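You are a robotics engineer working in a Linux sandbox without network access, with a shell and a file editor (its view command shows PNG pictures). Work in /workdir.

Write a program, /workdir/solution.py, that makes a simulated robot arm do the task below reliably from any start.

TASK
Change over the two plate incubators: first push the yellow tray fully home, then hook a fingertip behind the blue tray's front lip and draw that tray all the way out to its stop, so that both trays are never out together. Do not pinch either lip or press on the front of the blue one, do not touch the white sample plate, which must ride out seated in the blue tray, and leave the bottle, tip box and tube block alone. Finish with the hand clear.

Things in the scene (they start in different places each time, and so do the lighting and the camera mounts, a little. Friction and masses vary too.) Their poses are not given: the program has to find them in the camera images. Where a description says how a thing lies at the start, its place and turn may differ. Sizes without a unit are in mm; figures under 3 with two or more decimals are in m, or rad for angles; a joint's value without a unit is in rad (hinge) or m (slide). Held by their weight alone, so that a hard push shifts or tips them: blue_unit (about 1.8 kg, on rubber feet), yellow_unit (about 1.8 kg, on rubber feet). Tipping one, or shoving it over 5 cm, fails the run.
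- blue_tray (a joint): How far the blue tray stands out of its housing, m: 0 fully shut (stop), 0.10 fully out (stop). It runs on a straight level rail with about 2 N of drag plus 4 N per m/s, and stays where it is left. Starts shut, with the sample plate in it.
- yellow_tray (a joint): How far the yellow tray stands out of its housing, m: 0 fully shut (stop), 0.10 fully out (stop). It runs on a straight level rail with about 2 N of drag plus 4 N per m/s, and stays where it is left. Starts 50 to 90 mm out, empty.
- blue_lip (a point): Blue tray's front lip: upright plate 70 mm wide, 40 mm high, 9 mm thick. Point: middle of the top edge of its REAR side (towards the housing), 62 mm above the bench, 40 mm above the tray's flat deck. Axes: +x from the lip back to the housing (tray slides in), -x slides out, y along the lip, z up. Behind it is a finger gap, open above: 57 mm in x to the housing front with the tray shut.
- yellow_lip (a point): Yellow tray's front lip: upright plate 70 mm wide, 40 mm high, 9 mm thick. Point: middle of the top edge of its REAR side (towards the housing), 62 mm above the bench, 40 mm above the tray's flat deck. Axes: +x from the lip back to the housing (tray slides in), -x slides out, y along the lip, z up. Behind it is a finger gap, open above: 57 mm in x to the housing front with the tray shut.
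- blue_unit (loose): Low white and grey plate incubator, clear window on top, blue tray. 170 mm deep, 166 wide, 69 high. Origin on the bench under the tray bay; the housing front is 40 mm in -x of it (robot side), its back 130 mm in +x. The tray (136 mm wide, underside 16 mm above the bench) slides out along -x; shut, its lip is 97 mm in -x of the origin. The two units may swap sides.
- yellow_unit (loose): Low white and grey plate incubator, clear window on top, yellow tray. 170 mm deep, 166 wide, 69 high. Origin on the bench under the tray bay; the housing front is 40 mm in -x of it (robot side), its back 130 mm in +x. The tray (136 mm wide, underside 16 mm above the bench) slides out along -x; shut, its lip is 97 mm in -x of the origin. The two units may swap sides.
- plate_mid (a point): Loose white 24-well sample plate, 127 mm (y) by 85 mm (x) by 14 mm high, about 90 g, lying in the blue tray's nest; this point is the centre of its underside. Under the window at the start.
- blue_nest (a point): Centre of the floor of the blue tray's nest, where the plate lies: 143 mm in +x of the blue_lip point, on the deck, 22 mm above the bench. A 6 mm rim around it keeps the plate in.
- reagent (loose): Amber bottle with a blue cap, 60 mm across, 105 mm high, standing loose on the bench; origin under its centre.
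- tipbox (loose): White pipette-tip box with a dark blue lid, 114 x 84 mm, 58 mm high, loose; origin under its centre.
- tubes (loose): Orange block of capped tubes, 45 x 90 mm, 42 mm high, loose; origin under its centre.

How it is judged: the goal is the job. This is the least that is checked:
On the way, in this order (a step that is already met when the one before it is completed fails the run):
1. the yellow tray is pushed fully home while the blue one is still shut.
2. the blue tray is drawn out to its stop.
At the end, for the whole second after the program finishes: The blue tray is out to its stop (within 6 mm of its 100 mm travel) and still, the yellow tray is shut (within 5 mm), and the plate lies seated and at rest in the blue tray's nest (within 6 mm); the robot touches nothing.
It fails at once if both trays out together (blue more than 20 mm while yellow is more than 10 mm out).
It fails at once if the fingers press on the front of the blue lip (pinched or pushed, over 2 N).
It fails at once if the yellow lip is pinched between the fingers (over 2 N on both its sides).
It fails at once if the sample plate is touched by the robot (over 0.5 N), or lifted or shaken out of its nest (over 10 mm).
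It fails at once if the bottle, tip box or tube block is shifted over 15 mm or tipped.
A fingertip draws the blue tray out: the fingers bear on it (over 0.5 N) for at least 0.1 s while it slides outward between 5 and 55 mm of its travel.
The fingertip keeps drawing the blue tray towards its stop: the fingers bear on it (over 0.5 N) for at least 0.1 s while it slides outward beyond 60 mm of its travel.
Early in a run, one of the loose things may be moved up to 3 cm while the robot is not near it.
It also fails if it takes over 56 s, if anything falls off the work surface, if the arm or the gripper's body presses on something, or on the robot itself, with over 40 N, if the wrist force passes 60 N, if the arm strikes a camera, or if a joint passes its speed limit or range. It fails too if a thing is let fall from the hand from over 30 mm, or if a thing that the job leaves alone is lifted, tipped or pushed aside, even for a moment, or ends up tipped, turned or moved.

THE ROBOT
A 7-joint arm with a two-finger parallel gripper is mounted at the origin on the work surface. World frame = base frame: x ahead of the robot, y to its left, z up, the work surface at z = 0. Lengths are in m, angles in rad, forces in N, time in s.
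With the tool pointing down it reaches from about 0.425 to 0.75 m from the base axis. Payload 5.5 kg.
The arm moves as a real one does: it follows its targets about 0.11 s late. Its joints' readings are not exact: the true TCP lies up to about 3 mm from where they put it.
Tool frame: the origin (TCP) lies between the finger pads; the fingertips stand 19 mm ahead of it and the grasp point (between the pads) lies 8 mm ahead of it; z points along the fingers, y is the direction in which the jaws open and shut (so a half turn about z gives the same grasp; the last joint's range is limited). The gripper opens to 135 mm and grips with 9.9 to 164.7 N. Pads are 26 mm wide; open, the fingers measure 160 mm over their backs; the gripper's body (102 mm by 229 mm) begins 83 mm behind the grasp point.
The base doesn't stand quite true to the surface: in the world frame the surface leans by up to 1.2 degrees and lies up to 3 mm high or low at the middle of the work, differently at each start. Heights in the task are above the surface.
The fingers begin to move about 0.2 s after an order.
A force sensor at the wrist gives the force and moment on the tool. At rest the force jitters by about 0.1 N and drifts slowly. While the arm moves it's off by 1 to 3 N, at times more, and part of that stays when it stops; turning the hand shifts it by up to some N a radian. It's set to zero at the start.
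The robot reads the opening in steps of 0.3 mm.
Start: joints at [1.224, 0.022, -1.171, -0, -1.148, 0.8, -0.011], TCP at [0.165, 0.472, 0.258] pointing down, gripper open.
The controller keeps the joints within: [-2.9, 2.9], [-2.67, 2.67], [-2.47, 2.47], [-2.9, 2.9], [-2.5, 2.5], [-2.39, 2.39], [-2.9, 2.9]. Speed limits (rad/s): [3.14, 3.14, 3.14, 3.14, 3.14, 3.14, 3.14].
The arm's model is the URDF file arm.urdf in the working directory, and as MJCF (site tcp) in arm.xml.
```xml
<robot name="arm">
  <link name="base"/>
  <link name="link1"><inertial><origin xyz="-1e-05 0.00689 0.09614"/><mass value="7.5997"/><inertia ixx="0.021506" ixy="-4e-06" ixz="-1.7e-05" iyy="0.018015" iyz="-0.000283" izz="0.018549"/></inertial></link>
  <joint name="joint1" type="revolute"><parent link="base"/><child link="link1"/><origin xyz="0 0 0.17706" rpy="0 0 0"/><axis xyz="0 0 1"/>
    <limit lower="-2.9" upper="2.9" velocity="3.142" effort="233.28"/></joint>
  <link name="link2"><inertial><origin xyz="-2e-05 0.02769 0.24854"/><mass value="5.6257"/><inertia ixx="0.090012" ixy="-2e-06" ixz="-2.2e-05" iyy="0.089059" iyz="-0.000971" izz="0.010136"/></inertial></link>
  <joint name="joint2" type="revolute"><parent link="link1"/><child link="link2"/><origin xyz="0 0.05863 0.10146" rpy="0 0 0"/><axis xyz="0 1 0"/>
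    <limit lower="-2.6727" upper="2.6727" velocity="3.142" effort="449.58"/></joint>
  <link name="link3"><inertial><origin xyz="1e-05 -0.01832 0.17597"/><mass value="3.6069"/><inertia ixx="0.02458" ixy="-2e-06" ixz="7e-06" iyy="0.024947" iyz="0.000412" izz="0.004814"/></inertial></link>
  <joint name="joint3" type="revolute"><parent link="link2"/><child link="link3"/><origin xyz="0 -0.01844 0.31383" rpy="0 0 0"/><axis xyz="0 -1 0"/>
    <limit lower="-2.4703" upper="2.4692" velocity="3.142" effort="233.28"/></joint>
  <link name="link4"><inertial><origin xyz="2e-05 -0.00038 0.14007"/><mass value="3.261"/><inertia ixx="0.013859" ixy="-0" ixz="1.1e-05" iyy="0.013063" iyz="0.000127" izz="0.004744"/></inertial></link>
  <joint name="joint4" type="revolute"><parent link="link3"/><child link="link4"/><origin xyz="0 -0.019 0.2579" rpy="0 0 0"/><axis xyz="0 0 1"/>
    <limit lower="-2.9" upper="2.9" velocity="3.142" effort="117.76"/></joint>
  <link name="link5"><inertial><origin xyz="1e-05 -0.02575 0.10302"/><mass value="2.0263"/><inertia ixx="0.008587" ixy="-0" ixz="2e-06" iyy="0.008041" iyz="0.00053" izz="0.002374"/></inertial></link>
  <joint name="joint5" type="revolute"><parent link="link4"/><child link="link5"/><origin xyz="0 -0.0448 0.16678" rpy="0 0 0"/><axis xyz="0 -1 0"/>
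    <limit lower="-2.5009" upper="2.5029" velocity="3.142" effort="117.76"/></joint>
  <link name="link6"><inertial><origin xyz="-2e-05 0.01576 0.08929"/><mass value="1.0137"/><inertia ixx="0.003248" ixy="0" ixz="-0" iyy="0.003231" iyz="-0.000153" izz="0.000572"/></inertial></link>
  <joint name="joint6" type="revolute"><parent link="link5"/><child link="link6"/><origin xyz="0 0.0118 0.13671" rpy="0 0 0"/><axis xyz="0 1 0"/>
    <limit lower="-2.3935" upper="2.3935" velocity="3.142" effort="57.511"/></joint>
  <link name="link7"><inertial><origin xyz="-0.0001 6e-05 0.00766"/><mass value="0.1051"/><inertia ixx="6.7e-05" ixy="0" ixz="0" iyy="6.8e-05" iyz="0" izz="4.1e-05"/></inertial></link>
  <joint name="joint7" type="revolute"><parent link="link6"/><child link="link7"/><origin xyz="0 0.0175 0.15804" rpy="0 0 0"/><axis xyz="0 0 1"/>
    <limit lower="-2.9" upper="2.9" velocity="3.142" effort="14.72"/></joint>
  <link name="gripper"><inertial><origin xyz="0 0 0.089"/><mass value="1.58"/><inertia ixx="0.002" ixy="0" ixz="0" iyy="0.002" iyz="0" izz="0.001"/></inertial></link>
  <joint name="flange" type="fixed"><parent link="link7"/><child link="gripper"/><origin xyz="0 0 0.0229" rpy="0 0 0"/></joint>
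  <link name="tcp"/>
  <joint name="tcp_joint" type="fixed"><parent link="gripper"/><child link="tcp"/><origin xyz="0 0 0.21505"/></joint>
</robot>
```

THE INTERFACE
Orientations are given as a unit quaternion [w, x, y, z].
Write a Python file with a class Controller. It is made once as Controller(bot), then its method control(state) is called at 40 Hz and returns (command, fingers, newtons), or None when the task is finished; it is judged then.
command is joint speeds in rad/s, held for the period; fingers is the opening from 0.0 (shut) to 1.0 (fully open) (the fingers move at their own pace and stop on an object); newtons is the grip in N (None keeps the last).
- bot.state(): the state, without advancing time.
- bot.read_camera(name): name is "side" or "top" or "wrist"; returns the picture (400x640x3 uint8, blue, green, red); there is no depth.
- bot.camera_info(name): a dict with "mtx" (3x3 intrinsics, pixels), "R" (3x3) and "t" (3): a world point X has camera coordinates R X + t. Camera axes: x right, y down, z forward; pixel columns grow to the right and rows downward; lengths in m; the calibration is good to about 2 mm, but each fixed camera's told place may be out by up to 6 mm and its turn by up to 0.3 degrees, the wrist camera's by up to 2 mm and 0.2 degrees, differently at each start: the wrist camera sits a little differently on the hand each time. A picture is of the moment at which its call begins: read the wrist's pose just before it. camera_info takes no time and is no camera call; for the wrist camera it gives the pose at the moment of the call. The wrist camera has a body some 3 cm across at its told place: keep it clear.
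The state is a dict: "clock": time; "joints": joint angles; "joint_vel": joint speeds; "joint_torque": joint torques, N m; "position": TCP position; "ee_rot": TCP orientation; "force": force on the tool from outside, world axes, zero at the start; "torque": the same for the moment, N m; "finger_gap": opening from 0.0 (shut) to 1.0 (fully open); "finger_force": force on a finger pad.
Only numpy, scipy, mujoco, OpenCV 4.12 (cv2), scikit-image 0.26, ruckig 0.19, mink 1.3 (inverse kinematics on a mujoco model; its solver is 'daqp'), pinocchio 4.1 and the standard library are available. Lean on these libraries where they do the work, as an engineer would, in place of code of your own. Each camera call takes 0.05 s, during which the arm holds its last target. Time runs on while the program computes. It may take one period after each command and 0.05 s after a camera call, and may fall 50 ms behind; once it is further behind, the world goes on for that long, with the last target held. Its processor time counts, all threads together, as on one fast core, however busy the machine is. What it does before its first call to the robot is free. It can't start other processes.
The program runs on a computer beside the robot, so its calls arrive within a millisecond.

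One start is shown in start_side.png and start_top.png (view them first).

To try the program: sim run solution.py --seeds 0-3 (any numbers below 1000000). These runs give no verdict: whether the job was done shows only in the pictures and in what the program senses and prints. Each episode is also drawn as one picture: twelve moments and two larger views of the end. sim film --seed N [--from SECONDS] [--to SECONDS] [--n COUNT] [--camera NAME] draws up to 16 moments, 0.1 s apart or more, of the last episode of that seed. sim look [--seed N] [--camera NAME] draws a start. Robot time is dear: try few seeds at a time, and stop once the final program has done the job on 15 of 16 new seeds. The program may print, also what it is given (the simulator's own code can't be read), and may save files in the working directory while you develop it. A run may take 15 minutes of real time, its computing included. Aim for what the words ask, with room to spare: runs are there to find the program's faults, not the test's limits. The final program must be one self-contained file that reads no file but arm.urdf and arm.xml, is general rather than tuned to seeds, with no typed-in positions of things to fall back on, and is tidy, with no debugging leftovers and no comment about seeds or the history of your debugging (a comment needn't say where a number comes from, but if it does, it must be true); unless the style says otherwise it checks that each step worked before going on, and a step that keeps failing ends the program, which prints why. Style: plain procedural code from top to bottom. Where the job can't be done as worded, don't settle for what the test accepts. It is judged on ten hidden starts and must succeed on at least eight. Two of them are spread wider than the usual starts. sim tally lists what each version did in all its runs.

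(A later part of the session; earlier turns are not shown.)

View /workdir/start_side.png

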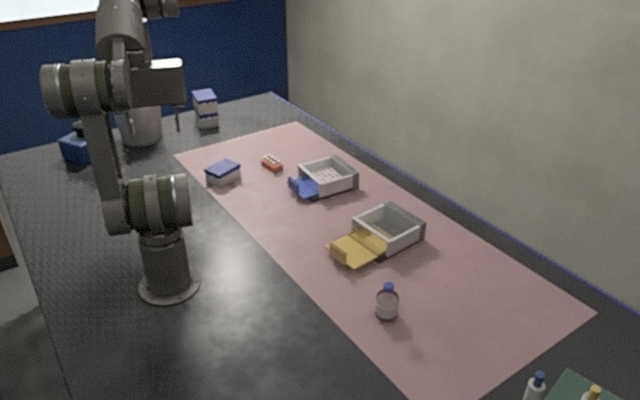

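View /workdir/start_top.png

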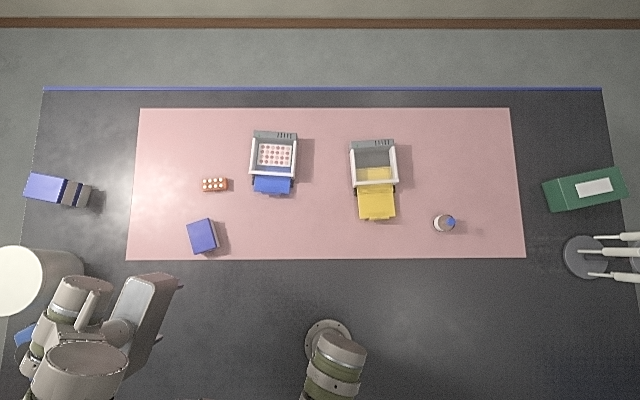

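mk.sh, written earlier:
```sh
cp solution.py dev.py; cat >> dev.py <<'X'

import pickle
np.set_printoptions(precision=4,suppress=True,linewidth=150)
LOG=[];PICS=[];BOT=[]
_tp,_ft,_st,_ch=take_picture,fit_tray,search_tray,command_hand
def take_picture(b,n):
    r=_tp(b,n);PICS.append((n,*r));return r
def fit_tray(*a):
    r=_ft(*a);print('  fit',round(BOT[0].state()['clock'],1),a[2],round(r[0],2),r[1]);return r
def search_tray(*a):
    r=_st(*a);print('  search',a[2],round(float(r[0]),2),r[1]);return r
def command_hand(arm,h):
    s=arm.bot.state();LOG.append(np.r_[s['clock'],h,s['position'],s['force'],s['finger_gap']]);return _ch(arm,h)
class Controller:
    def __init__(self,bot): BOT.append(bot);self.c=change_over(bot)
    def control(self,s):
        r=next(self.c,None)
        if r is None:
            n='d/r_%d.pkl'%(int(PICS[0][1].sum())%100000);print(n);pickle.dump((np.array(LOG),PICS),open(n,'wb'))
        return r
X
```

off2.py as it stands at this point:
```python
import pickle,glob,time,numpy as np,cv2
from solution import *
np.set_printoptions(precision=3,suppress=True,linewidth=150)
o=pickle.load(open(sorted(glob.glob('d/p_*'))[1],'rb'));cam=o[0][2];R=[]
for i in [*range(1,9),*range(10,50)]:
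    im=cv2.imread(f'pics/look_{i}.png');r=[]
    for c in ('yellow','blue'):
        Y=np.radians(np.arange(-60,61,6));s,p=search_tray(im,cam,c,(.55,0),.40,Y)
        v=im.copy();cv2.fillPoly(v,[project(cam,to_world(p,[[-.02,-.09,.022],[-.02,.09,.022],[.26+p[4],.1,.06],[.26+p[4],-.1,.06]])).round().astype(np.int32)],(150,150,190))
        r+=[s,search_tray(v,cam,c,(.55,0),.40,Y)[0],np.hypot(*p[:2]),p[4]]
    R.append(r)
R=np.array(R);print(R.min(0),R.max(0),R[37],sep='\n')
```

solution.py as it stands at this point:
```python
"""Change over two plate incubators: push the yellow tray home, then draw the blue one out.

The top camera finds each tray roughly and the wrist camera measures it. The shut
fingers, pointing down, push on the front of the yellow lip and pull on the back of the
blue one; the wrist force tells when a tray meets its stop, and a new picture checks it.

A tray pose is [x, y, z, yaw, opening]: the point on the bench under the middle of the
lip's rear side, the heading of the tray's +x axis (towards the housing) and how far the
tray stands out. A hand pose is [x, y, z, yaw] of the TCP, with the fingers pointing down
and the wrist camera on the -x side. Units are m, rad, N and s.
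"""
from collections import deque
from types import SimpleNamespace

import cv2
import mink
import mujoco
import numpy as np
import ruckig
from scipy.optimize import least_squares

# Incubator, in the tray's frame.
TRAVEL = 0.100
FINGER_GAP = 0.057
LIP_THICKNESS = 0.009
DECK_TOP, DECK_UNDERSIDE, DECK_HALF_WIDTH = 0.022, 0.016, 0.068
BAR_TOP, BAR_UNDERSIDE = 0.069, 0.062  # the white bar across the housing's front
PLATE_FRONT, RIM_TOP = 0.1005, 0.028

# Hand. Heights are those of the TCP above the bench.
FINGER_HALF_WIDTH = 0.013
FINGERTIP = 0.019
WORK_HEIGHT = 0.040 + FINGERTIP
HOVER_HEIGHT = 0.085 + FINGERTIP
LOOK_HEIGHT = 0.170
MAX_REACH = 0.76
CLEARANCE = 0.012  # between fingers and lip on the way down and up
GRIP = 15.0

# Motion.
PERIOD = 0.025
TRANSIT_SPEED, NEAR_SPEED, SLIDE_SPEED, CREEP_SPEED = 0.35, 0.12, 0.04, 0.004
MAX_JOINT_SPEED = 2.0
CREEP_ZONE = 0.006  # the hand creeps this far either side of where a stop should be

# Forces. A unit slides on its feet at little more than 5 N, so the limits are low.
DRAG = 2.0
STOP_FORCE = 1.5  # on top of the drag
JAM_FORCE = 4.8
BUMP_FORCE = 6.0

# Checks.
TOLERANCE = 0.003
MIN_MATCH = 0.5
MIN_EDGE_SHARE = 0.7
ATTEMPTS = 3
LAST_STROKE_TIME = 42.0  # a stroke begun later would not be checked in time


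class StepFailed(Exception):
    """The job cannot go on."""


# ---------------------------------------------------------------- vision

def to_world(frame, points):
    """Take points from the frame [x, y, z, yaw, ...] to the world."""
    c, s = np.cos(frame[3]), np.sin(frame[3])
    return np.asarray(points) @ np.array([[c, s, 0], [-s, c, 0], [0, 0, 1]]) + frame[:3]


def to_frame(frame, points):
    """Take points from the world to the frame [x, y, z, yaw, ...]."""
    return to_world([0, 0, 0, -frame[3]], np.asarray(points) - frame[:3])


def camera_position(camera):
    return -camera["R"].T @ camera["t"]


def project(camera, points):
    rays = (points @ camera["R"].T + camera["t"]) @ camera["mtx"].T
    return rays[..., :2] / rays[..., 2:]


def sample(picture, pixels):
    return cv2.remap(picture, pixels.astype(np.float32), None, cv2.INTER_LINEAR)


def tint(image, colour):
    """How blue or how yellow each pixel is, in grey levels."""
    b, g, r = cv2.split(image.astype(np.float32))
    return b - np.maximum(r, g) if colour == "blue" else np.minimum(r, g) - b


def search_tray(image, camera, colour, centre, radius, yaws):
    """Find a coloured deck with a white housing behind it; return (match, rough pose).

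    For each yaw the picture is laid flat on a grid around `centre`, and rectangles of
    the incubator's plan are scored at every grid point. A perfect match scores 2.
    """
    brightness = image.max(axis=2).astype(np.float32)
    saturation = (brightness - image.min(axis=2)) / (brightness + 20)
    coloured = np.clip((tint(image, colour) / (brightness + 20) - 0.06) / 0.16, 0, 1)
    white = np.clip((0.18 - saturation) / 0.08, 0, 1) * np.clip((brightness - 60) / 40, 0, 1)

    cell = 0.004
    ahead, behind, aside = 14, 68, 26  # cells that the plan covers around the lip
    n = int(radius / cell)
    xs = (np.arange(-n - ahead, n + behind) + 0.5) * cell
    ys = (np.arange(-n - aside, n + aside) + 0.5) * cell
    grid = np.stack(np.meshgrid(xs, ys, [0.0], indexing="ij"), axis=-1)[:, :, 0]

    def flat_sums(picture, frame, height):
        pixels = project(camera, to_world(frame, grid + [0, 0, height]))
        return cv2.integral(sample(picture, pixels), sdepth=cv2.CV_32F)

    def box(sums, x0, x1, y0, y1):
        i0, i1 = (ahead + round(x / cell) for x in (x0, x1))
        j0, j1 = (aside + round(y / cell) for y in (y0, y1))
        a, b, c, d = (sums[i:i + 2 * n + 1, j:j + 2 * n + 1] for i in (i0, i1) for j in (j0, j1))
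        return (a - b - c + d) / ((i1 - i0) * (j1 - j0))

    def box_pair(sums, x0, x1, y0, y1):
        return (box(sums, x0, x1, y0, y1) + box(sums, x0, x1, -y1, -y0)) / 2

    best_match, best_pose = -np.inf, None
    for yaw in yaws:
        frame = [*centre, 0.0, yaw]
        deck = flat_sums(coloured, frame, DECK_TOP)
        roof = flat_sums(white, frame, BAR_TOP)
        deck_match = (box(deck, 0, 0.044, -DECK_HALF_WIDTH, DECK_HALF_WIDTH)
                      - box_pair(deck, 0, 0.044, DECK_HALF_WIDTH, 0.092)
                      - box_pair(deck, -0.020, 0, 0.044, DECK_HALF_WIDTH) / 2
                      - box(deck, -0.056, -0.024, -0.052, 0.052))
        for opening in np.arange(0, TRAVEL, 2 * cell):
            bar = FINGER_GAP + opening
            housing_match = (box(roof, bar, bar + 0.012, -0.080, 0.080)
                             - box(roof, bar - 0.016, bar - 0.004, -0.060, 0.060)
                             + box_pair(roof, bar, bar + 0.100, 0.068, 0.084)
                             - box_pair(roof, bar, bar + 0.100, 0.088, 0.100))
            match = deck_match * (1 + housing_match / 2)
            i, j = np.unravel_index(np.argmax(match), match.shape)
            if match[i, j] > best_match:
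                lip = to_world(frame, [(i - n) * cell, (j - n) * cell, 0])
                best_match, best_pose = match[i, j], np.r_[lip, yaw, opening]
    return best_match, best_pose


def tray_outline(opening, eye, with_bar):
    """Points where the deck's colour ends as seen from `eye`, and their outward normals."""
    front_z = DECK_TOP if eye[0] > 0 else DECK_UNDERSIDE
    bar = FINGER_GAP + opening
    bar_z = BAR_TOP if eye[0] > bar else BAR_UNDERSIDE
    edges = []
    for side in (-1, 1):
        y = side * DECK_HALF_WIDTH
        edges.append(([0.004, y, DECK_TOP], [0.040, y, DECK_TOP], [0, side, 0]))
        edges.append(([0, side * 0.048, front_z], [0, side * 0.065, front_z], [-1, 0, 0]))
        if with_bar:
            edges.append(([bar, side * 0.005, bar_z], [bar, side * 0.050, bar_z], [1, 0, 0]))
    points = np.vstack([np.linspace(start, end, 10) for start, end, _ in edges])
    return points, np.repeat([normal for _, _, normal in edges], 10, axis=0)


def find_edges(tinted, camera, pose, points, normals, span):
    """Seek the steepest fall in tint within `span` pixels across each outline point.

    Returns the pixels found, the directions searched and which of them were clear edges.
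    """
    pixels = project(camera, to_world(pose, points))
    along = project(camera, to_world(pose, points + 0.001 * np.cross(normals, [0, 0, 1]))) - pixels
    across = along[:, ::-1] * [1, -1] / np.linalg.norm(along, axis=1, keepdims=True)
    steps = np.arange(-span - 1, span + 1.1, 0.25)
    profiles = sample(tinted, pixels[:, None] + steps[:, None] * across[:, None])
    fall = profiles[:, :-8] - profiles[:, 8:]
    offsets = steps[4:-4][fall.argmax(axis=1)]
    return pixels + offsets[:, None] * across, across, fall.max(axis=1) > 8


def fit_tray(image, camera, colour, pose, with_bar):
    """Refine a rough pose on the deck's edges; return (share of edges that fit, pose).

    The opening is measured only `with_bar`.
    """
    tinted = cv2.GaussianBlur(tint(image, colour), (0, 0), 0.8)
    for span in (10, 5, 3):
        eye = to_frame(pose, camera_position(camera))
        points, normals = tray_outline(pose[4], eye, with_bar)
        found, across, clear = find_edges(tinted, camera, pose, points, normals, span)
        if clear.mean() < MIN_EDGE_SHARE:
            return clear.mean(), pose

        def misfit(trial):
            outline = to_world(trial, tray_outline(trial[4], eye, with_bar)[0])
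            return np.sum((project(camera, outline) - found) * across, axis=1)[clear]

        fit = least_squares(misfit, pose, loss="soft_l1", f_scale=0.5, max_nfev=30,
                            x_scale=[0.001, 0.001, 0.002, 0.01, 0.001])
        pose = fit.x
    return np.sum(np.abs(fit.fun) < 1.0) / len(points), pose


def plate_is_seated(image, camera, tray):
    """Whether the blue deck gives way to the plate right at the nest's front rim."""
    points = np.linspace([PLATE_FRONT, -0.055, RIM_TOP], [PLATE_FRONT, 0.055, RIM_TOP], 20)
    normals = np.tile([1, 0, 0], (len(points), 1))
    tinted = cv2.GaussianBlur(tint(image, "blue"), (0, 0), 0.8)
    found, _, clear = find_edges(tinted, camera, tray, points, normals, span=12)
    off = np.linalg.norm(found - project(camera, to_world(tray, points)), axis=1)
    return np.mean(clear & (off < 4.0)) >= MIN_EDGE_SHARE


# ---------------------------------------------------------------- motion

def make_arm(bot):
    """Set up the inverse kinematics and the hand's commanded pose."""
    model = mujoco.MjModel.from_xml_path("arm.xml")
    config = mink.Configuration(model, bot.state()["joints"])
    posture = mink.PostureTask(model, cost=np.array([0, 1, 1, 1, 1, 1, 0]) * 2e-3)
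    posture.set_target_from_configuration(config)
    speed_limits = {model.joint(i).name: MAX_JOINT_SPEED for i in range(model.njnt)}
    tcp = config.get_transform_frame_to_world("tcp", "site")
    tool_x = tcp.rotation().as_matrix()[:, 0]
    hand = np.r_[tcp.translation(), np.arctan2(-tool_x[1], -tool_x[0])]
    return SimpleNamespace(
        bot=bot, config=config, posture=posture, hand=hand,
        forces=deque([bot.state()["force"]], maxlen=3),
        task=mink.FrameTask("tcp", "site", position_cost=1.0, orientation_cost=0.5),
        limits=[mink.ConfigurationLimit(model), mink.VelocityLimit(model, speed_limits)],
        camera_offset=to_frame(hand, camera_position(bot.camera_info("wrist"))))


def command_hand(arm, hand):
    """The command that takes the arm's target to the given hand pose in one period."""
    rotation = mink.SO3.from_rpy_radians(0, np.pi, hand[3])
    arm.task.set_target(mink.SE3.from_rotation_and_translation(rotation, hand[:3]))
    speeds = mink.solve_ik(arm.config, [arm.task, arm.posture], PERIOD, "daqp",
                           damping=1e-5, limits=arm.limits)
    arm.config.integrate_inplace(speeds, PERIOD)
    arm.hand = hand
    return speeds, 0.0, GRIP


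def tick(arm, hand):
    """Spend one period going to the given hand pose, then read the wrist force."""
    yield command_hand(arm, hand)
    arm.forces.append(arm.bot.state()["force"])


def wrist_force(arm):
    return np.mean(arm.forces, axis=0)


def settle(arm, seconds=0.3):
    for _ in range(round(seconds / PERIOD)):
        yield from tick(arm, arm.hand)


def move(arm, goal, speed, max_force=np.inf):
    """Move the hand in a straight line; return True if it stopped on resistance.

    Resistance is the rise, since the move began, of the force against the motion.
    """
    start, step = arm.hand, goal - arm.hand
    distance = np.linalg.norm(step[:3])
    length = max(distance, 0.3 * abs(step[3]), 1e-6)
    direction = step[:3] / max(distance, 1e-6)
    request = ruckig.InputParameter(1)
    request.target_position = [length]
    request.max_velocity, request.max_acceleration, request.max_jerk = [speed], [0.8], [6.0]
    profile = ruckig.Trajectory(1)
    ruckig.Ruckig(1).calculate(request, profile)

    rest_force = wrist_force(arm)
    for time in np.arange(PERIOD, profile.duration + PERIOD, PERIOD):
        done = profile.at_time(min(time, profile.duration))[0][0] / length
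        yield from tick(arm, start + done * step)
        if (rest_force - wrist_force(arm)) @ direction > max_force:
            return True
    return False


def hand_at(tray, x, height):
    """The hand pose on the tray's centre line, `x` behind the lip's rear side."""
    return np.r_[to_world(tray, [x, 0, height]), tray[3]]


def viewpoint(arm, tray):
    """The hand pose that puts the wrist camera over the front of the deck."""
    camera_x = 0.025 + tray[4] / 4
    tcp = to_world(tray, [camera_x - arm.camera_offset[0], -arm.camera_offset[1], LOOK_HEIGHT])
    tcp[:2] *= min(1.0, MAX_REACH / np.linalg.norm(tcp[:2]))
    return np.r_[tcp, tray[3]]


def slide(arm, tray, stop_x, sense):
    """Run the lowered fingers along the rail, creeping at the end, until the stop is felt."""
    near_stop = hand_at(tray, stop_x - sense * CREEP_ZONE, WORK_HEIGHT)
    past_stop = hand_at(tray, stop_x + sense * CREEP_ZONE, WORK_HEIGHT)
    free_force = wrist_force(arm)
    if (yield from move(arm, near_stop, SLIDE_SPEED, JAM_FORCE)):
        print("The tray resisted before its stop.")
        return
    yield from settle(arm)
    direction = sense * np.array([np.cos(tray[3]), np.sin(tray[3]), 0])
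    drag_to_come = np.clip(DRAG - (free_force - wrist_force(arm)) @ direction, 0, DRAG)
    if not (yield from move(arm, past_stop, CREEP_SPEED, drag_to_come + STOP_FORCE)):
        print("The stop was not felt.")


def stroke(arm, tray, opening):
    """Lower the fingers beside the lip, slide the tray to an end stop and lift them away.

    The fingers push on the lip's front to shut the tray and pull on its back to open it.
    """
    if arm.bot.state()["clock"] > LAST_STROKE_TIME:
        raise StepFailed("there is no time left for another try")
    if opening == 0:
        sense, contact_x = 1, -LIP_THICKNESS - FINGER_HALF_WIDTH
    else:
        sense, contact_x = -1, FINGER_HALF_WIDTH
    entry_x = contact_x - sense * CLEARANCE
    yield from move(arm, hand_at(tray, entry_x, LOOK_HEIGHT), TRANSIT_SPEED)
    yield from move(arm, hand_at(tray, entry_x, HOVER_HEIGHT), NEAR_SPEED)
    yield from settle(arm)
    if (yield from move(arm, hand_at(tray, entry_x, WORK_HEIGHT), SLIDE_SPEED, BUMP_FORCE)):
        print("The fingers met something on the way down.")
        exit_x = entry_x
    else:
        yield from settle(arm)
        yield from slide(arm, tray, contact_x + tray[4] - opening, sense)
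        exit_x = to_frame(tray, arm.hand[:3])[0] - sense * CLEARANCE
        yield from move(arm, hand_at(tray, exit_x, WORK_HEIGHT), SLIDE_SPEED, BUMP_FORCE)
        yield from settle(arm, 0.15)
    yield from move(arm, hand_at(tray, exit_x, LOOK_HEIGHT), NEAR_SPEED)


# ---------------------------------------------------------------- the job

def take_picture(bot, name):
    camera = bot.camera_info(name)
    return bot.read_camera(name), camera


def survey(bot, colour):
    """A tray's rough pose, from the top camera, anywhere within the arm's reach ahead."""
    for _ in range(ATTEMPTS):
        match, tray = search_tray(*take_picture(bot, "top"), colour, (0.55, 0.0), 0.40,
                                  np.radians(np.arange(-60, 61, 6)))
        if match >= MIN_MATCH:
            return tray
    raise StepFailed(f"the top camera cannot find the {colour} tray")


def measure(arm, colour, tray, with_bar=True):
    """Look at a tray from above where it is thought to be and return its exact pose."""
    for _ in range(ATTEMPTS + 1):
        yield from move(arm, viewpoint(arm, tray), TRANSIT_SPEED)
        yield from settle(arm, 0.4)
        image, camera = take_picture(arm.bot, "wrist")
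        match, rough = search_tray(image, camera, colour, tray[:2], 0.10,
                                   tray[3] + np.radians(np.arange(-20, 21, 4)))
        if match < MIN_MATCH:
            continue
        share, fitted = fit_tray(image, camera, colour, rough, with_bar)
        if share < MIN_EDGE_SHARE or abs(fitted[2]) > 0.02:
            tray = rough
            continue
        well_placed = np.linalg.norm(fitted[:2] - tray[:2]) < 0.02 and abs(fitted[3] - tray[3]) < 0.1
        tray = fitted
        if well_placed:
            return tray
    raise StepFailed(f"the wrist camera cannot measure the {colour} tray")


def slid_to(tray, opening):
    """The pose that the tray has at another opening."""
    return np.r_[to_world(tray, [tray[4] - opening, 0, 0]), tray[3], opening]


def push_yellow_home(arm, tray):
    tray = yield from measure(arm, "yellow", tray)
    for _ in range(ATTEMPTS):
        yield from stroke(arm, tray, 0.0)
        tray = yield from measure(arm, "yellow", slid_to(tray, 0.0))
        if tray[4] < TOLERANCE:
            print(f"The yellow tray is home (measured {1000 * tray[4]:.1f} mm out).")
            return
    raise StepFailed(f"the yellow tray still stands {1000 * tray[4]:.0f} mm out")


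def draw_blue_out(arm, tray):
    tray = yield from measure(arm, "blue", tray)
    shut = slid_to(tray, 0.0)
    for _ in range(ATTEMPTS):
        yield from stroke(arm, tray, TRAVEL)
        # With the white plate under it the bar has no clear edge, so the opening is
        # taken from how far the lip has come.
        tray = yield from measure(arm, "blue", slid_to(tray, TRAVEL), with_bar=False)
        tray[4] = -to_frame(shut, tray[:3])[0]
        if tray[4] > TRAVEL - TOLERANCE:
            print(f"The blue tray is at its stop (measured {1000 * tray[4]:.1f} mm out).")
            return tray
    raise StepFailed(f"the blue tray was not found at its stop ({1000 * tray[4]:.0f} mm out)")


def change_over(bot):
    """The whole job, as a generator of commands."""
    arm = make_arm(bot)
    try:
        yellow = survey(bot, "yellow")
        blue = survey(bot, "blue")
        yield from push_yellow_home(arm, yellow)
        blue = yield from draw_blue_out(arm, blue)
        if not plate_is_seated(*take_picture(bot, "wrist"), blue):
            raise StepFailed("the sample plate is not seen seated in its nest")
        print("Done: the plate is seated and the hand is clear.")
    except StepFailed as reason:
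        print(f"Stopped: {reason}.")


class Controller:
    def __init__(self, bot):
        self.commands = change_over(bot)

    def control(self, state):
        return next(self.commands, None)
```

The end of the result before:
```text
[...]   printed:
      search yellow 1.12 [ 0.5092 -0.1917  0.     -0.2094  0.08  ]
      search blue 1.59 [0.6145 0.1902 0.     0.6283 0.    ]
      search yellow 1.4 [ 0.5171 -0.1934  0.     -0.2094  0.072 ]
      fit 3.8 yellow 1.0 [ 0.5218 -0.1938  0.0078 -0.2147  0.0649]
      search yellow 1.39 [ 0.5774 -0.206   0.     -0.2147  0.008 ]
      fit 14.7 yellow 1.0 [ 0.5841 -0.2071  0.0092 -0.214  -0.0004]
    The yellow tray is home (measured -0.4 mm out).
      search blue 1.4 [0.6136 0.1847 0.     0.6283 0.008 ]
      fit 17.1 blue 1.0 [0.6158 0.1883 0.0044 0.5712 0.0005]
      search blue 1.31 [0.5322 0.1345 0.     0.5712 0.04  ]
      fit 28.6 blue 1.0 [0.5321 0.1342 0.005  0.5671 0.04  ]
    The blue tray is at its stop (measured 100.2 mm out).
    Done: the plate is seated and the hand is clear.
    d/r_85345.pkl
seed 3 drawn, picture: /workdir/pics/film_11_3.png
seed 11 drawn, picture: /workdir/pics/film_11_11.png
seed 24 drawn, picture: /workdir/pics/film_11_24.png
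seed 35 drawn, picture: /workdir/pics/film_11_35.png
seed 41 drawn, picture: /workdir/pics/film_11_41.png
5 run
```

```bash
cd /workdir; cat > pc.py <<'E'
import pickle,glob,numpy as np,cv2
from solution import *
np.set_printoptions(precision=1,suppress=True,linewidth=170)
V=[]
for f in sorted(glob.glob('d/r_*')):
    _,P=pickle.load(open(f,'rb'));_,im,cam=P[-1];c=camera_position(cam);yaw=np.arctan2(-cam['R'][0,0],cam['R'][0,1])
    _,r=search_tray(im,cam,'blue',c[:2],.1,yaw+np.radians(np.arange(-8,9,4)));_,p=fit_tray(im,cam,'blue',r,False)
    g=np.stack(np.meshgrid(np.arange(.07,.17,.0004),np.arange(-.08,.08,.0004),[.036],indexing='ij'),-1)[:,:,0]
    v=sample(im,project(cam,to_world(p,g)));v[76,::6]=(0,0,255);V.append(v)
    print(f,plate_is_seated(im,cam,p),tint(v,'blue')[50:100:3,60:340].mean(1))
while len(V)%4: V.append(V[0]*0)
cv2.imwrite('m.png',np.vstack([np.hstack(V[i:i+4]) for i in range(0,len(V),4)]))
E
python3 pc.py
```

View /workdir/m.png

```text
d/r_1233.pkl True [ 56.4  55.7  55.1  54.4  52.6  48.6  41.3  31.9  21.6  12.9   6.8   2.3  -1.1  -4.9 -10.4 -16.6 -22.6]
d/r_56535.pkl True [ 50.5  49.7  48.8  47.3  43.8  37.4  28.1  18.7  10.8   5.    0.9  -1.7  -3.9  -6.8 -11.2 -16.7 -22.5]
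d/r_6990.pkl False [ 54.8  53.8  53.   51.6  48.7  43.1  35.1  25.7  17.   10.2   5.    1.5  -1.4  -5.2 -10.5 -17.  -23.3]
d/r_85345.pkl True [ 51.7  49.2  47.9  47.7  46.6  42.4  34.4  24.6  15.3   8.    2.9  -0.8  -3.5  -6.8 -11.5 -17.3 -22.9]
d/r_94639.pkl False [ 44.9  42.1  39.4  36.9  33.9  30.1  25.2  18.7  11.6   5.2  -0.2  -4.6  -8.5 -13.2 -18.9 -24.5 -29.2]
d/r_97115.pkl True [ 61.7  61.   60.   57.5  51.7  42.4  30.5  19.3  10.3   4.2   0.6  -2.   -4.5  -7.8 -12.8 -18.4 -23.8]
d/r_98954.pkl False [ 55.5  52.9  52.2  52.7  52.4  49.6  43.6  35.8  27.5  20.   13.5   8.4   3.9   0.1  -4.6 -10.7 -17.6]
```

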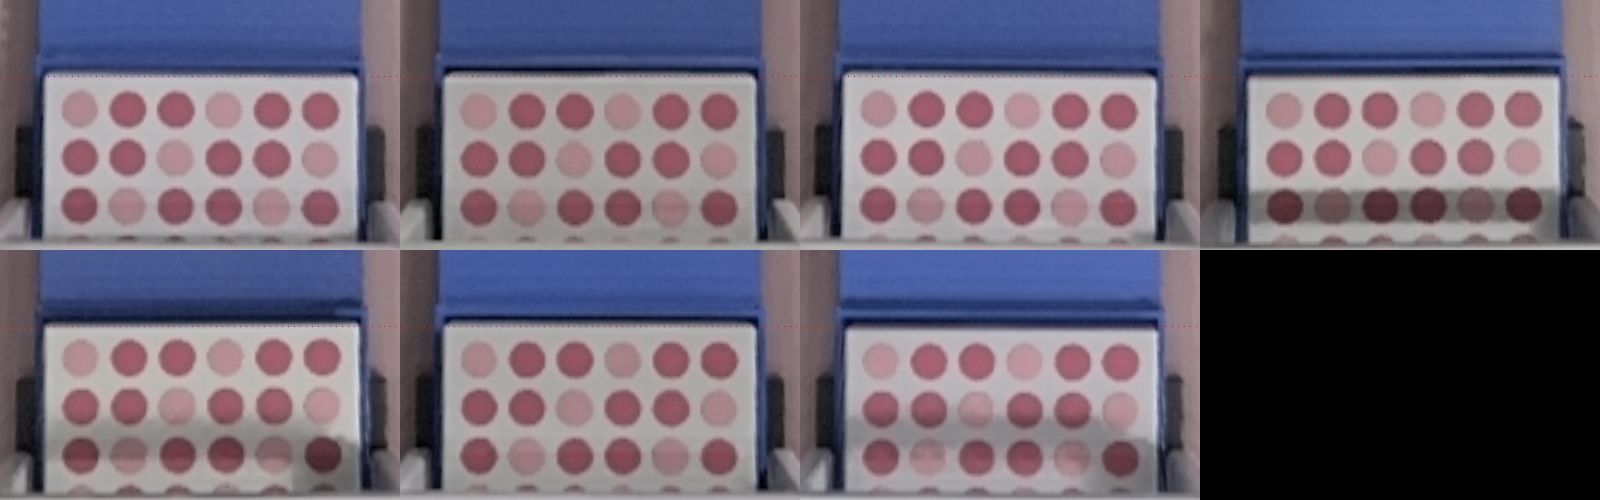

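```bash
cd /workdir; python3 - <<'E'
s=open('solution.py').read()
def rep(a,b):
    global s
    assert s.count(a)==1,a
    s=s.replace(a,b)
rep("PLATE_FRONT, RIM_TOP = 0.1005, 0.028","PLATE_FRONT, PLATE_TOP = 0.1005, 0.036")
a=s.index("def plate_is_seated(");b=s.index("# ---------------------------------------------------------------- motion")
s=s[:a]+'''def plate_is_seated(image, camera, tray):
    """Whether the white plate's front edge lies along the front of the nest."""
    points = np.linspace([PLATE_FRONT, -0.055, PLATE_TOP], [PLATE_FRONT, 0.055, PLATE_TOP], 20)
    normals = np.tile([1, 0, 0], (len(points), 1))
    darkness = cv2.GaussianBlur(255 - image[..., 1].astype(np.float32), (0, 0), 0.8)
    found, _, clear = find_edges(darkness, camera, tray, points, normals, span=10)
    pixels_off = np.linalg.norm(found - project(camera, to_world(tray, points)), axis=1)
    return np.mean(clear & (pixels_off < 4.0)) >= MIN_EDGE_SHARE


'''+s[b:]
rep("def find_edges(tinted,","def find_edges(picture,")
rep("steepest fall in tint within","picture's steepest fall within")
rep("profiles = sample(tinted,","profiles = sample(picture,")
rep("(1 + housing_match / 2)","(1 + housing_match)")
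rep("A perfect match scores 2","A perfect match scores 3")
rep("MIN_MATCH = 0.5","MIN_MATCH = 0.6")
# expected pose after a stroke
a=s.index("def slid_to(");b=s.index("def push_yellow_home")
fn=s[a:b];s=s[:a]+s[b:]
rep("def hand_at(",fn+"def hand_at(")
rep("""pull on its back to open it.
""","""pull on its back to open it.
    Returns the pose that the tray should have now, going by how far the fingers came.
""")
rep("""        exit_x = entry_x
    else:
        yield from settle(arm)
        yield from slide(arm, tray, contact_x + tray[4] - opening, sense)
        exit_x = to_frame(tray, arm.hand[:3])[0] - sense * CLEARANCE
        yield from move(arm, hand_at(tray, exit_x, WORK_HEIGHT), SLIDE_SPEED, BUMP_FORCE)
        yield from settle(arm, 0.15)
    yield from move(arm, hand_at(tray, exit_x, LOOK_HEIGHT), NEAR_SPEED)
""","""        yield from move(arm, hand_at(tray, entry_x, LOOK_HEIGHT), NEAR_SPEED)
        return tray
    yield from settle(arm)
    yield from slide(arm, tray, contact_x + tray[4] - opening, sense)
    end_x = to_frame(tray, arm.hand[:3])[0]
    exit_x = end_x - sense * CLEARANCE
    yield from move(arm, hand_at(tray, exit_x, WORK_HEIGHT), SLIDE_SPEED)
    yield from settle(arm, 0.15)
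    yield from move(arm, hand_at(tray, exit_x, LOOK_HEIGHT), NEAR_SPEED)
    return slid_to(tray, np.clip(tray[4] + contact_x - end_x, 0, TRAVEL))
""")
rep("""        yield from stroke(arm, tray, 0.0)
        tray = yield from measure(arm, "yellow", slid_to(tray, 0.0))""","""        tray = yield from stroke(arm, tray, 0.0)
        tray = yield from measure(arm, "yellow", tray)""")
rep("        yield from stroke(arm, tray, TRAVEL)","        tray = yield from stroke(arm, tray, TRAVEL)")
rep('"blue", slid_to(tray, TRAVEL), with_bar','"blue", tray, with_bar')
open('solution.py','w').write(s)
E
python3 pc.py | cut -c1-24; sed -i 's/print(R.min(0)/print((R[:,4]-R[:,5]).min(),R.min(0)/' off2.py; python3 off2.py; sh mk.sh
cp dev.py fault.py; cat >> fault.py <<'E'
_sv,_sk=survey,stroke;N=[0,0]
def survey(b,c):
    t=_sv(b,c);t[:2]+=[.032,.02] if c=='yellow' else [-.025,-.03];t[3]+=.15;return t
def stroke(arm,tray,o):
    k=int(o>0);N[k]+=1;tray=tray.copy()
    if N[k]==1 and k==0: tray[:3]=to_world(tray,[.028,0,0])
    if N[k]==1 and k==1: tray[4]+=.015
    return (yield from _sk(arm,tray,o))
E
sim run fault.py --seeds 18,47
```

```text
d/r_1233.pkl True [ 56.4
d/r_56535.pkl True [ 50.
d/r_6990.pkl True [ 54.8
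d/r_85345.pkl True [ 51.
d/r_94639.pkl True [ 44.
d/r_97115.pkl True [ 61.
d/r_98954.pkl True [ 55.
0.6522294282913208
[1.196 0.051 0.445 0.064 1.719 0.866 0.506 0.   ]
[1.744 0.349 0.599 0.096 2.294 1.297 0.671 0.008]
[1.451 0.128 0.59  0.072 2.214 0.954 0.587 0.008]
seed 18: ran (48.39 s, 0.32 s of it while the program computed)
  peaks (forces smoothed over 0.04 s; joint_speed as a share of its limit): {'wrist_N': 15.09, 'joint_speed': 0.26}
  printed:
      search yellow 1.52 [ 0.4164  0.2594  0.     -0.1047  0.096 ]
      search blue 2.06 [ 0.6098 -0.0489  0.     -0.3142  0.008 ]
      search yellow 1.91 [ 0.4188  0.2721  0.     -0.1642  0.096 ]
      fit 2.8 yellow 1.0 [ 0.4245  0.2686  0.0024 -0.1403  0.0876]
      search yellow 2.09 [ 0.4245  0.2686  0.     -0.1403  0.088 ]
      fit 3.9 yellow 1.0 [ 0.4248  0.2685  0.003  -0.1419  0.0879]
    The fingers met something on the way down.
      search yellow 2.23 [ 0.4248  0.2685  0.     -0.1419  0.088 ]
      fit 9.6 yellow 0.98 [ 0.4272  0.2698  0.0032 -0.1501  0.085 ]
      search yellow 2.02 [ 0.4193  0.271   0.     -0.1501  0.096 ]
      fit 10.6 yellow 1.0 [ 0.427   0.2696  0.0033 -0.1469  0.0857]
      search yellow 2.03 [ 0.5055  0.258   0.     -0.1469  0.008 ]
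      fit 21.4 yellow 0.97 [ 0.5108  0.2577  0.0051 -0.1513 -0.0001]
    The yellow tray is home (measured -0.1 mm out).
      search blue 2.03 [ 0.6121 -0.0455  0.     -0.3038  0.008 ]
      fit 23.5 blue 1.0 [ 0.6152 -0.0504  0.0087 -0.2836 -0.0001]
      search blue 2.07 [ 0.6152 -0.0504  0.     -0.2836  0.    ]
      fit 24.5 blue 1.0 [ 0.6152 -0.05    0.0079 -0.2807  0.0001]
    The stop was not felt.
      search blue 1.65 [ 0.5298 -0.0254  0.     -0.2807  0.04  ]
      fit 37.2 blue 1.0 [ 0.5293 -0.0256  0.007  -0.2806  0.04  ]
      search blue 1.75 [ 0.5191 -0.0227  0.     -0.2806  0.096 ]
      fit 47.0 blue 1.0 [ 0.5194 -0.0229  0.0068 -0.2806  0.096 ]
    The blue tray is at its stop (measured 99.7 mm out).
    Done: the plate is seated and the hand is clear.
    d/r_94751.pkl
seed 47: ran (48.9 s, 0.47 s of it while the program computed)
  peaks (forces smoothed over 0.04 s; joint_speed as a share of its limit): {'wrist_N': 17.28, 'joint_speed': 0.34}
  printed:
      search yellow 1.62 [ 0.5048 -0.2004  0.     -0.1047  0.08  ]
      search blue 2.22 [ 0.5869  0.1605  0.     -0.733   0.04  ]
      search yellow 2.06 [ 0.5023 -0.2052  0.     -0.0943  0.072 ]
      fit 3.8 yellow 1.0 [ 0.5032 -0.2049 -0.0017 -0.1223  0.0729]
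      search yellow 2.26 [ 0.5032 -0.2049  0.     -0.1223  0.072 ]
      fit 5.1 yellow 1.0 [ 0.5037 -0.205  -0.001  -0.1222  0.074 ]
    The fingers met something on the way down.
      search yellow 2.28 [ 0.5037 -0.205   0.     -0.1222  0.072 ]
      fit 10.6 yellow 1.0 [ 0.5063 -0.2056 -0.0011 -0.1198  0.0703]
      search yellow 2.32 [ 0.5063 -0.2056  0.     -0.1198  0.072 ]
      fit 11.6 yellow 1.0 [ 0.506  -0.2056 -0.0007 -0.1196  0.0704]
      search yellow 2.29 [ 0.5759 -0.214   0.     -0.1196  0.    ]
      fit 22.8 yellow 1.0 [ 0.5755 -0.2137 -0.0008 -0.1201  0.0006]
    The yellow tray is home (measured 0.6 mm out).
      search blue 2.15 [ 0.5831  0.1545  0.     -0.7227  0.    ]
      fit 24.6 blue 1.0 [ 0.5852  0.156  -0.0005 -0.7436  0.0001]
      search blue 2.35 [ 0.5852  0.156   0.     -0.7436  0.    ]
      fit 25.7 blue 1.0 [ 0.5856  0.1562 -0.0007 -0.7436 -0.0001]
    The stop was not felt.
      search blue 1.87 [ 0.517   0.2192  0.     -0.7436  0.096 ]
      fit 38.4 blue 1.0 [ 0.5174  0.2182  0.0001 -0.7452  0.096 ]
      search blue 1.88 [ 0.5119  0.2233  0.     -0.7452  0.096 ]
      fit 47.5 blue 1.0 [ 0.5113  0.2236  0.0002 -0.7436  0.096 ]
    The blue tray is at its stop (measured 100.1 mm out).
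    Done: the plate is seated and the hand is clear.
    d/r_93834.pkl
seed 18 drawn, picture: /workdir/pics/film_13_18.png
seed 47 drawn, picture: /workdir/pics/film_13_47.png
2 run
```

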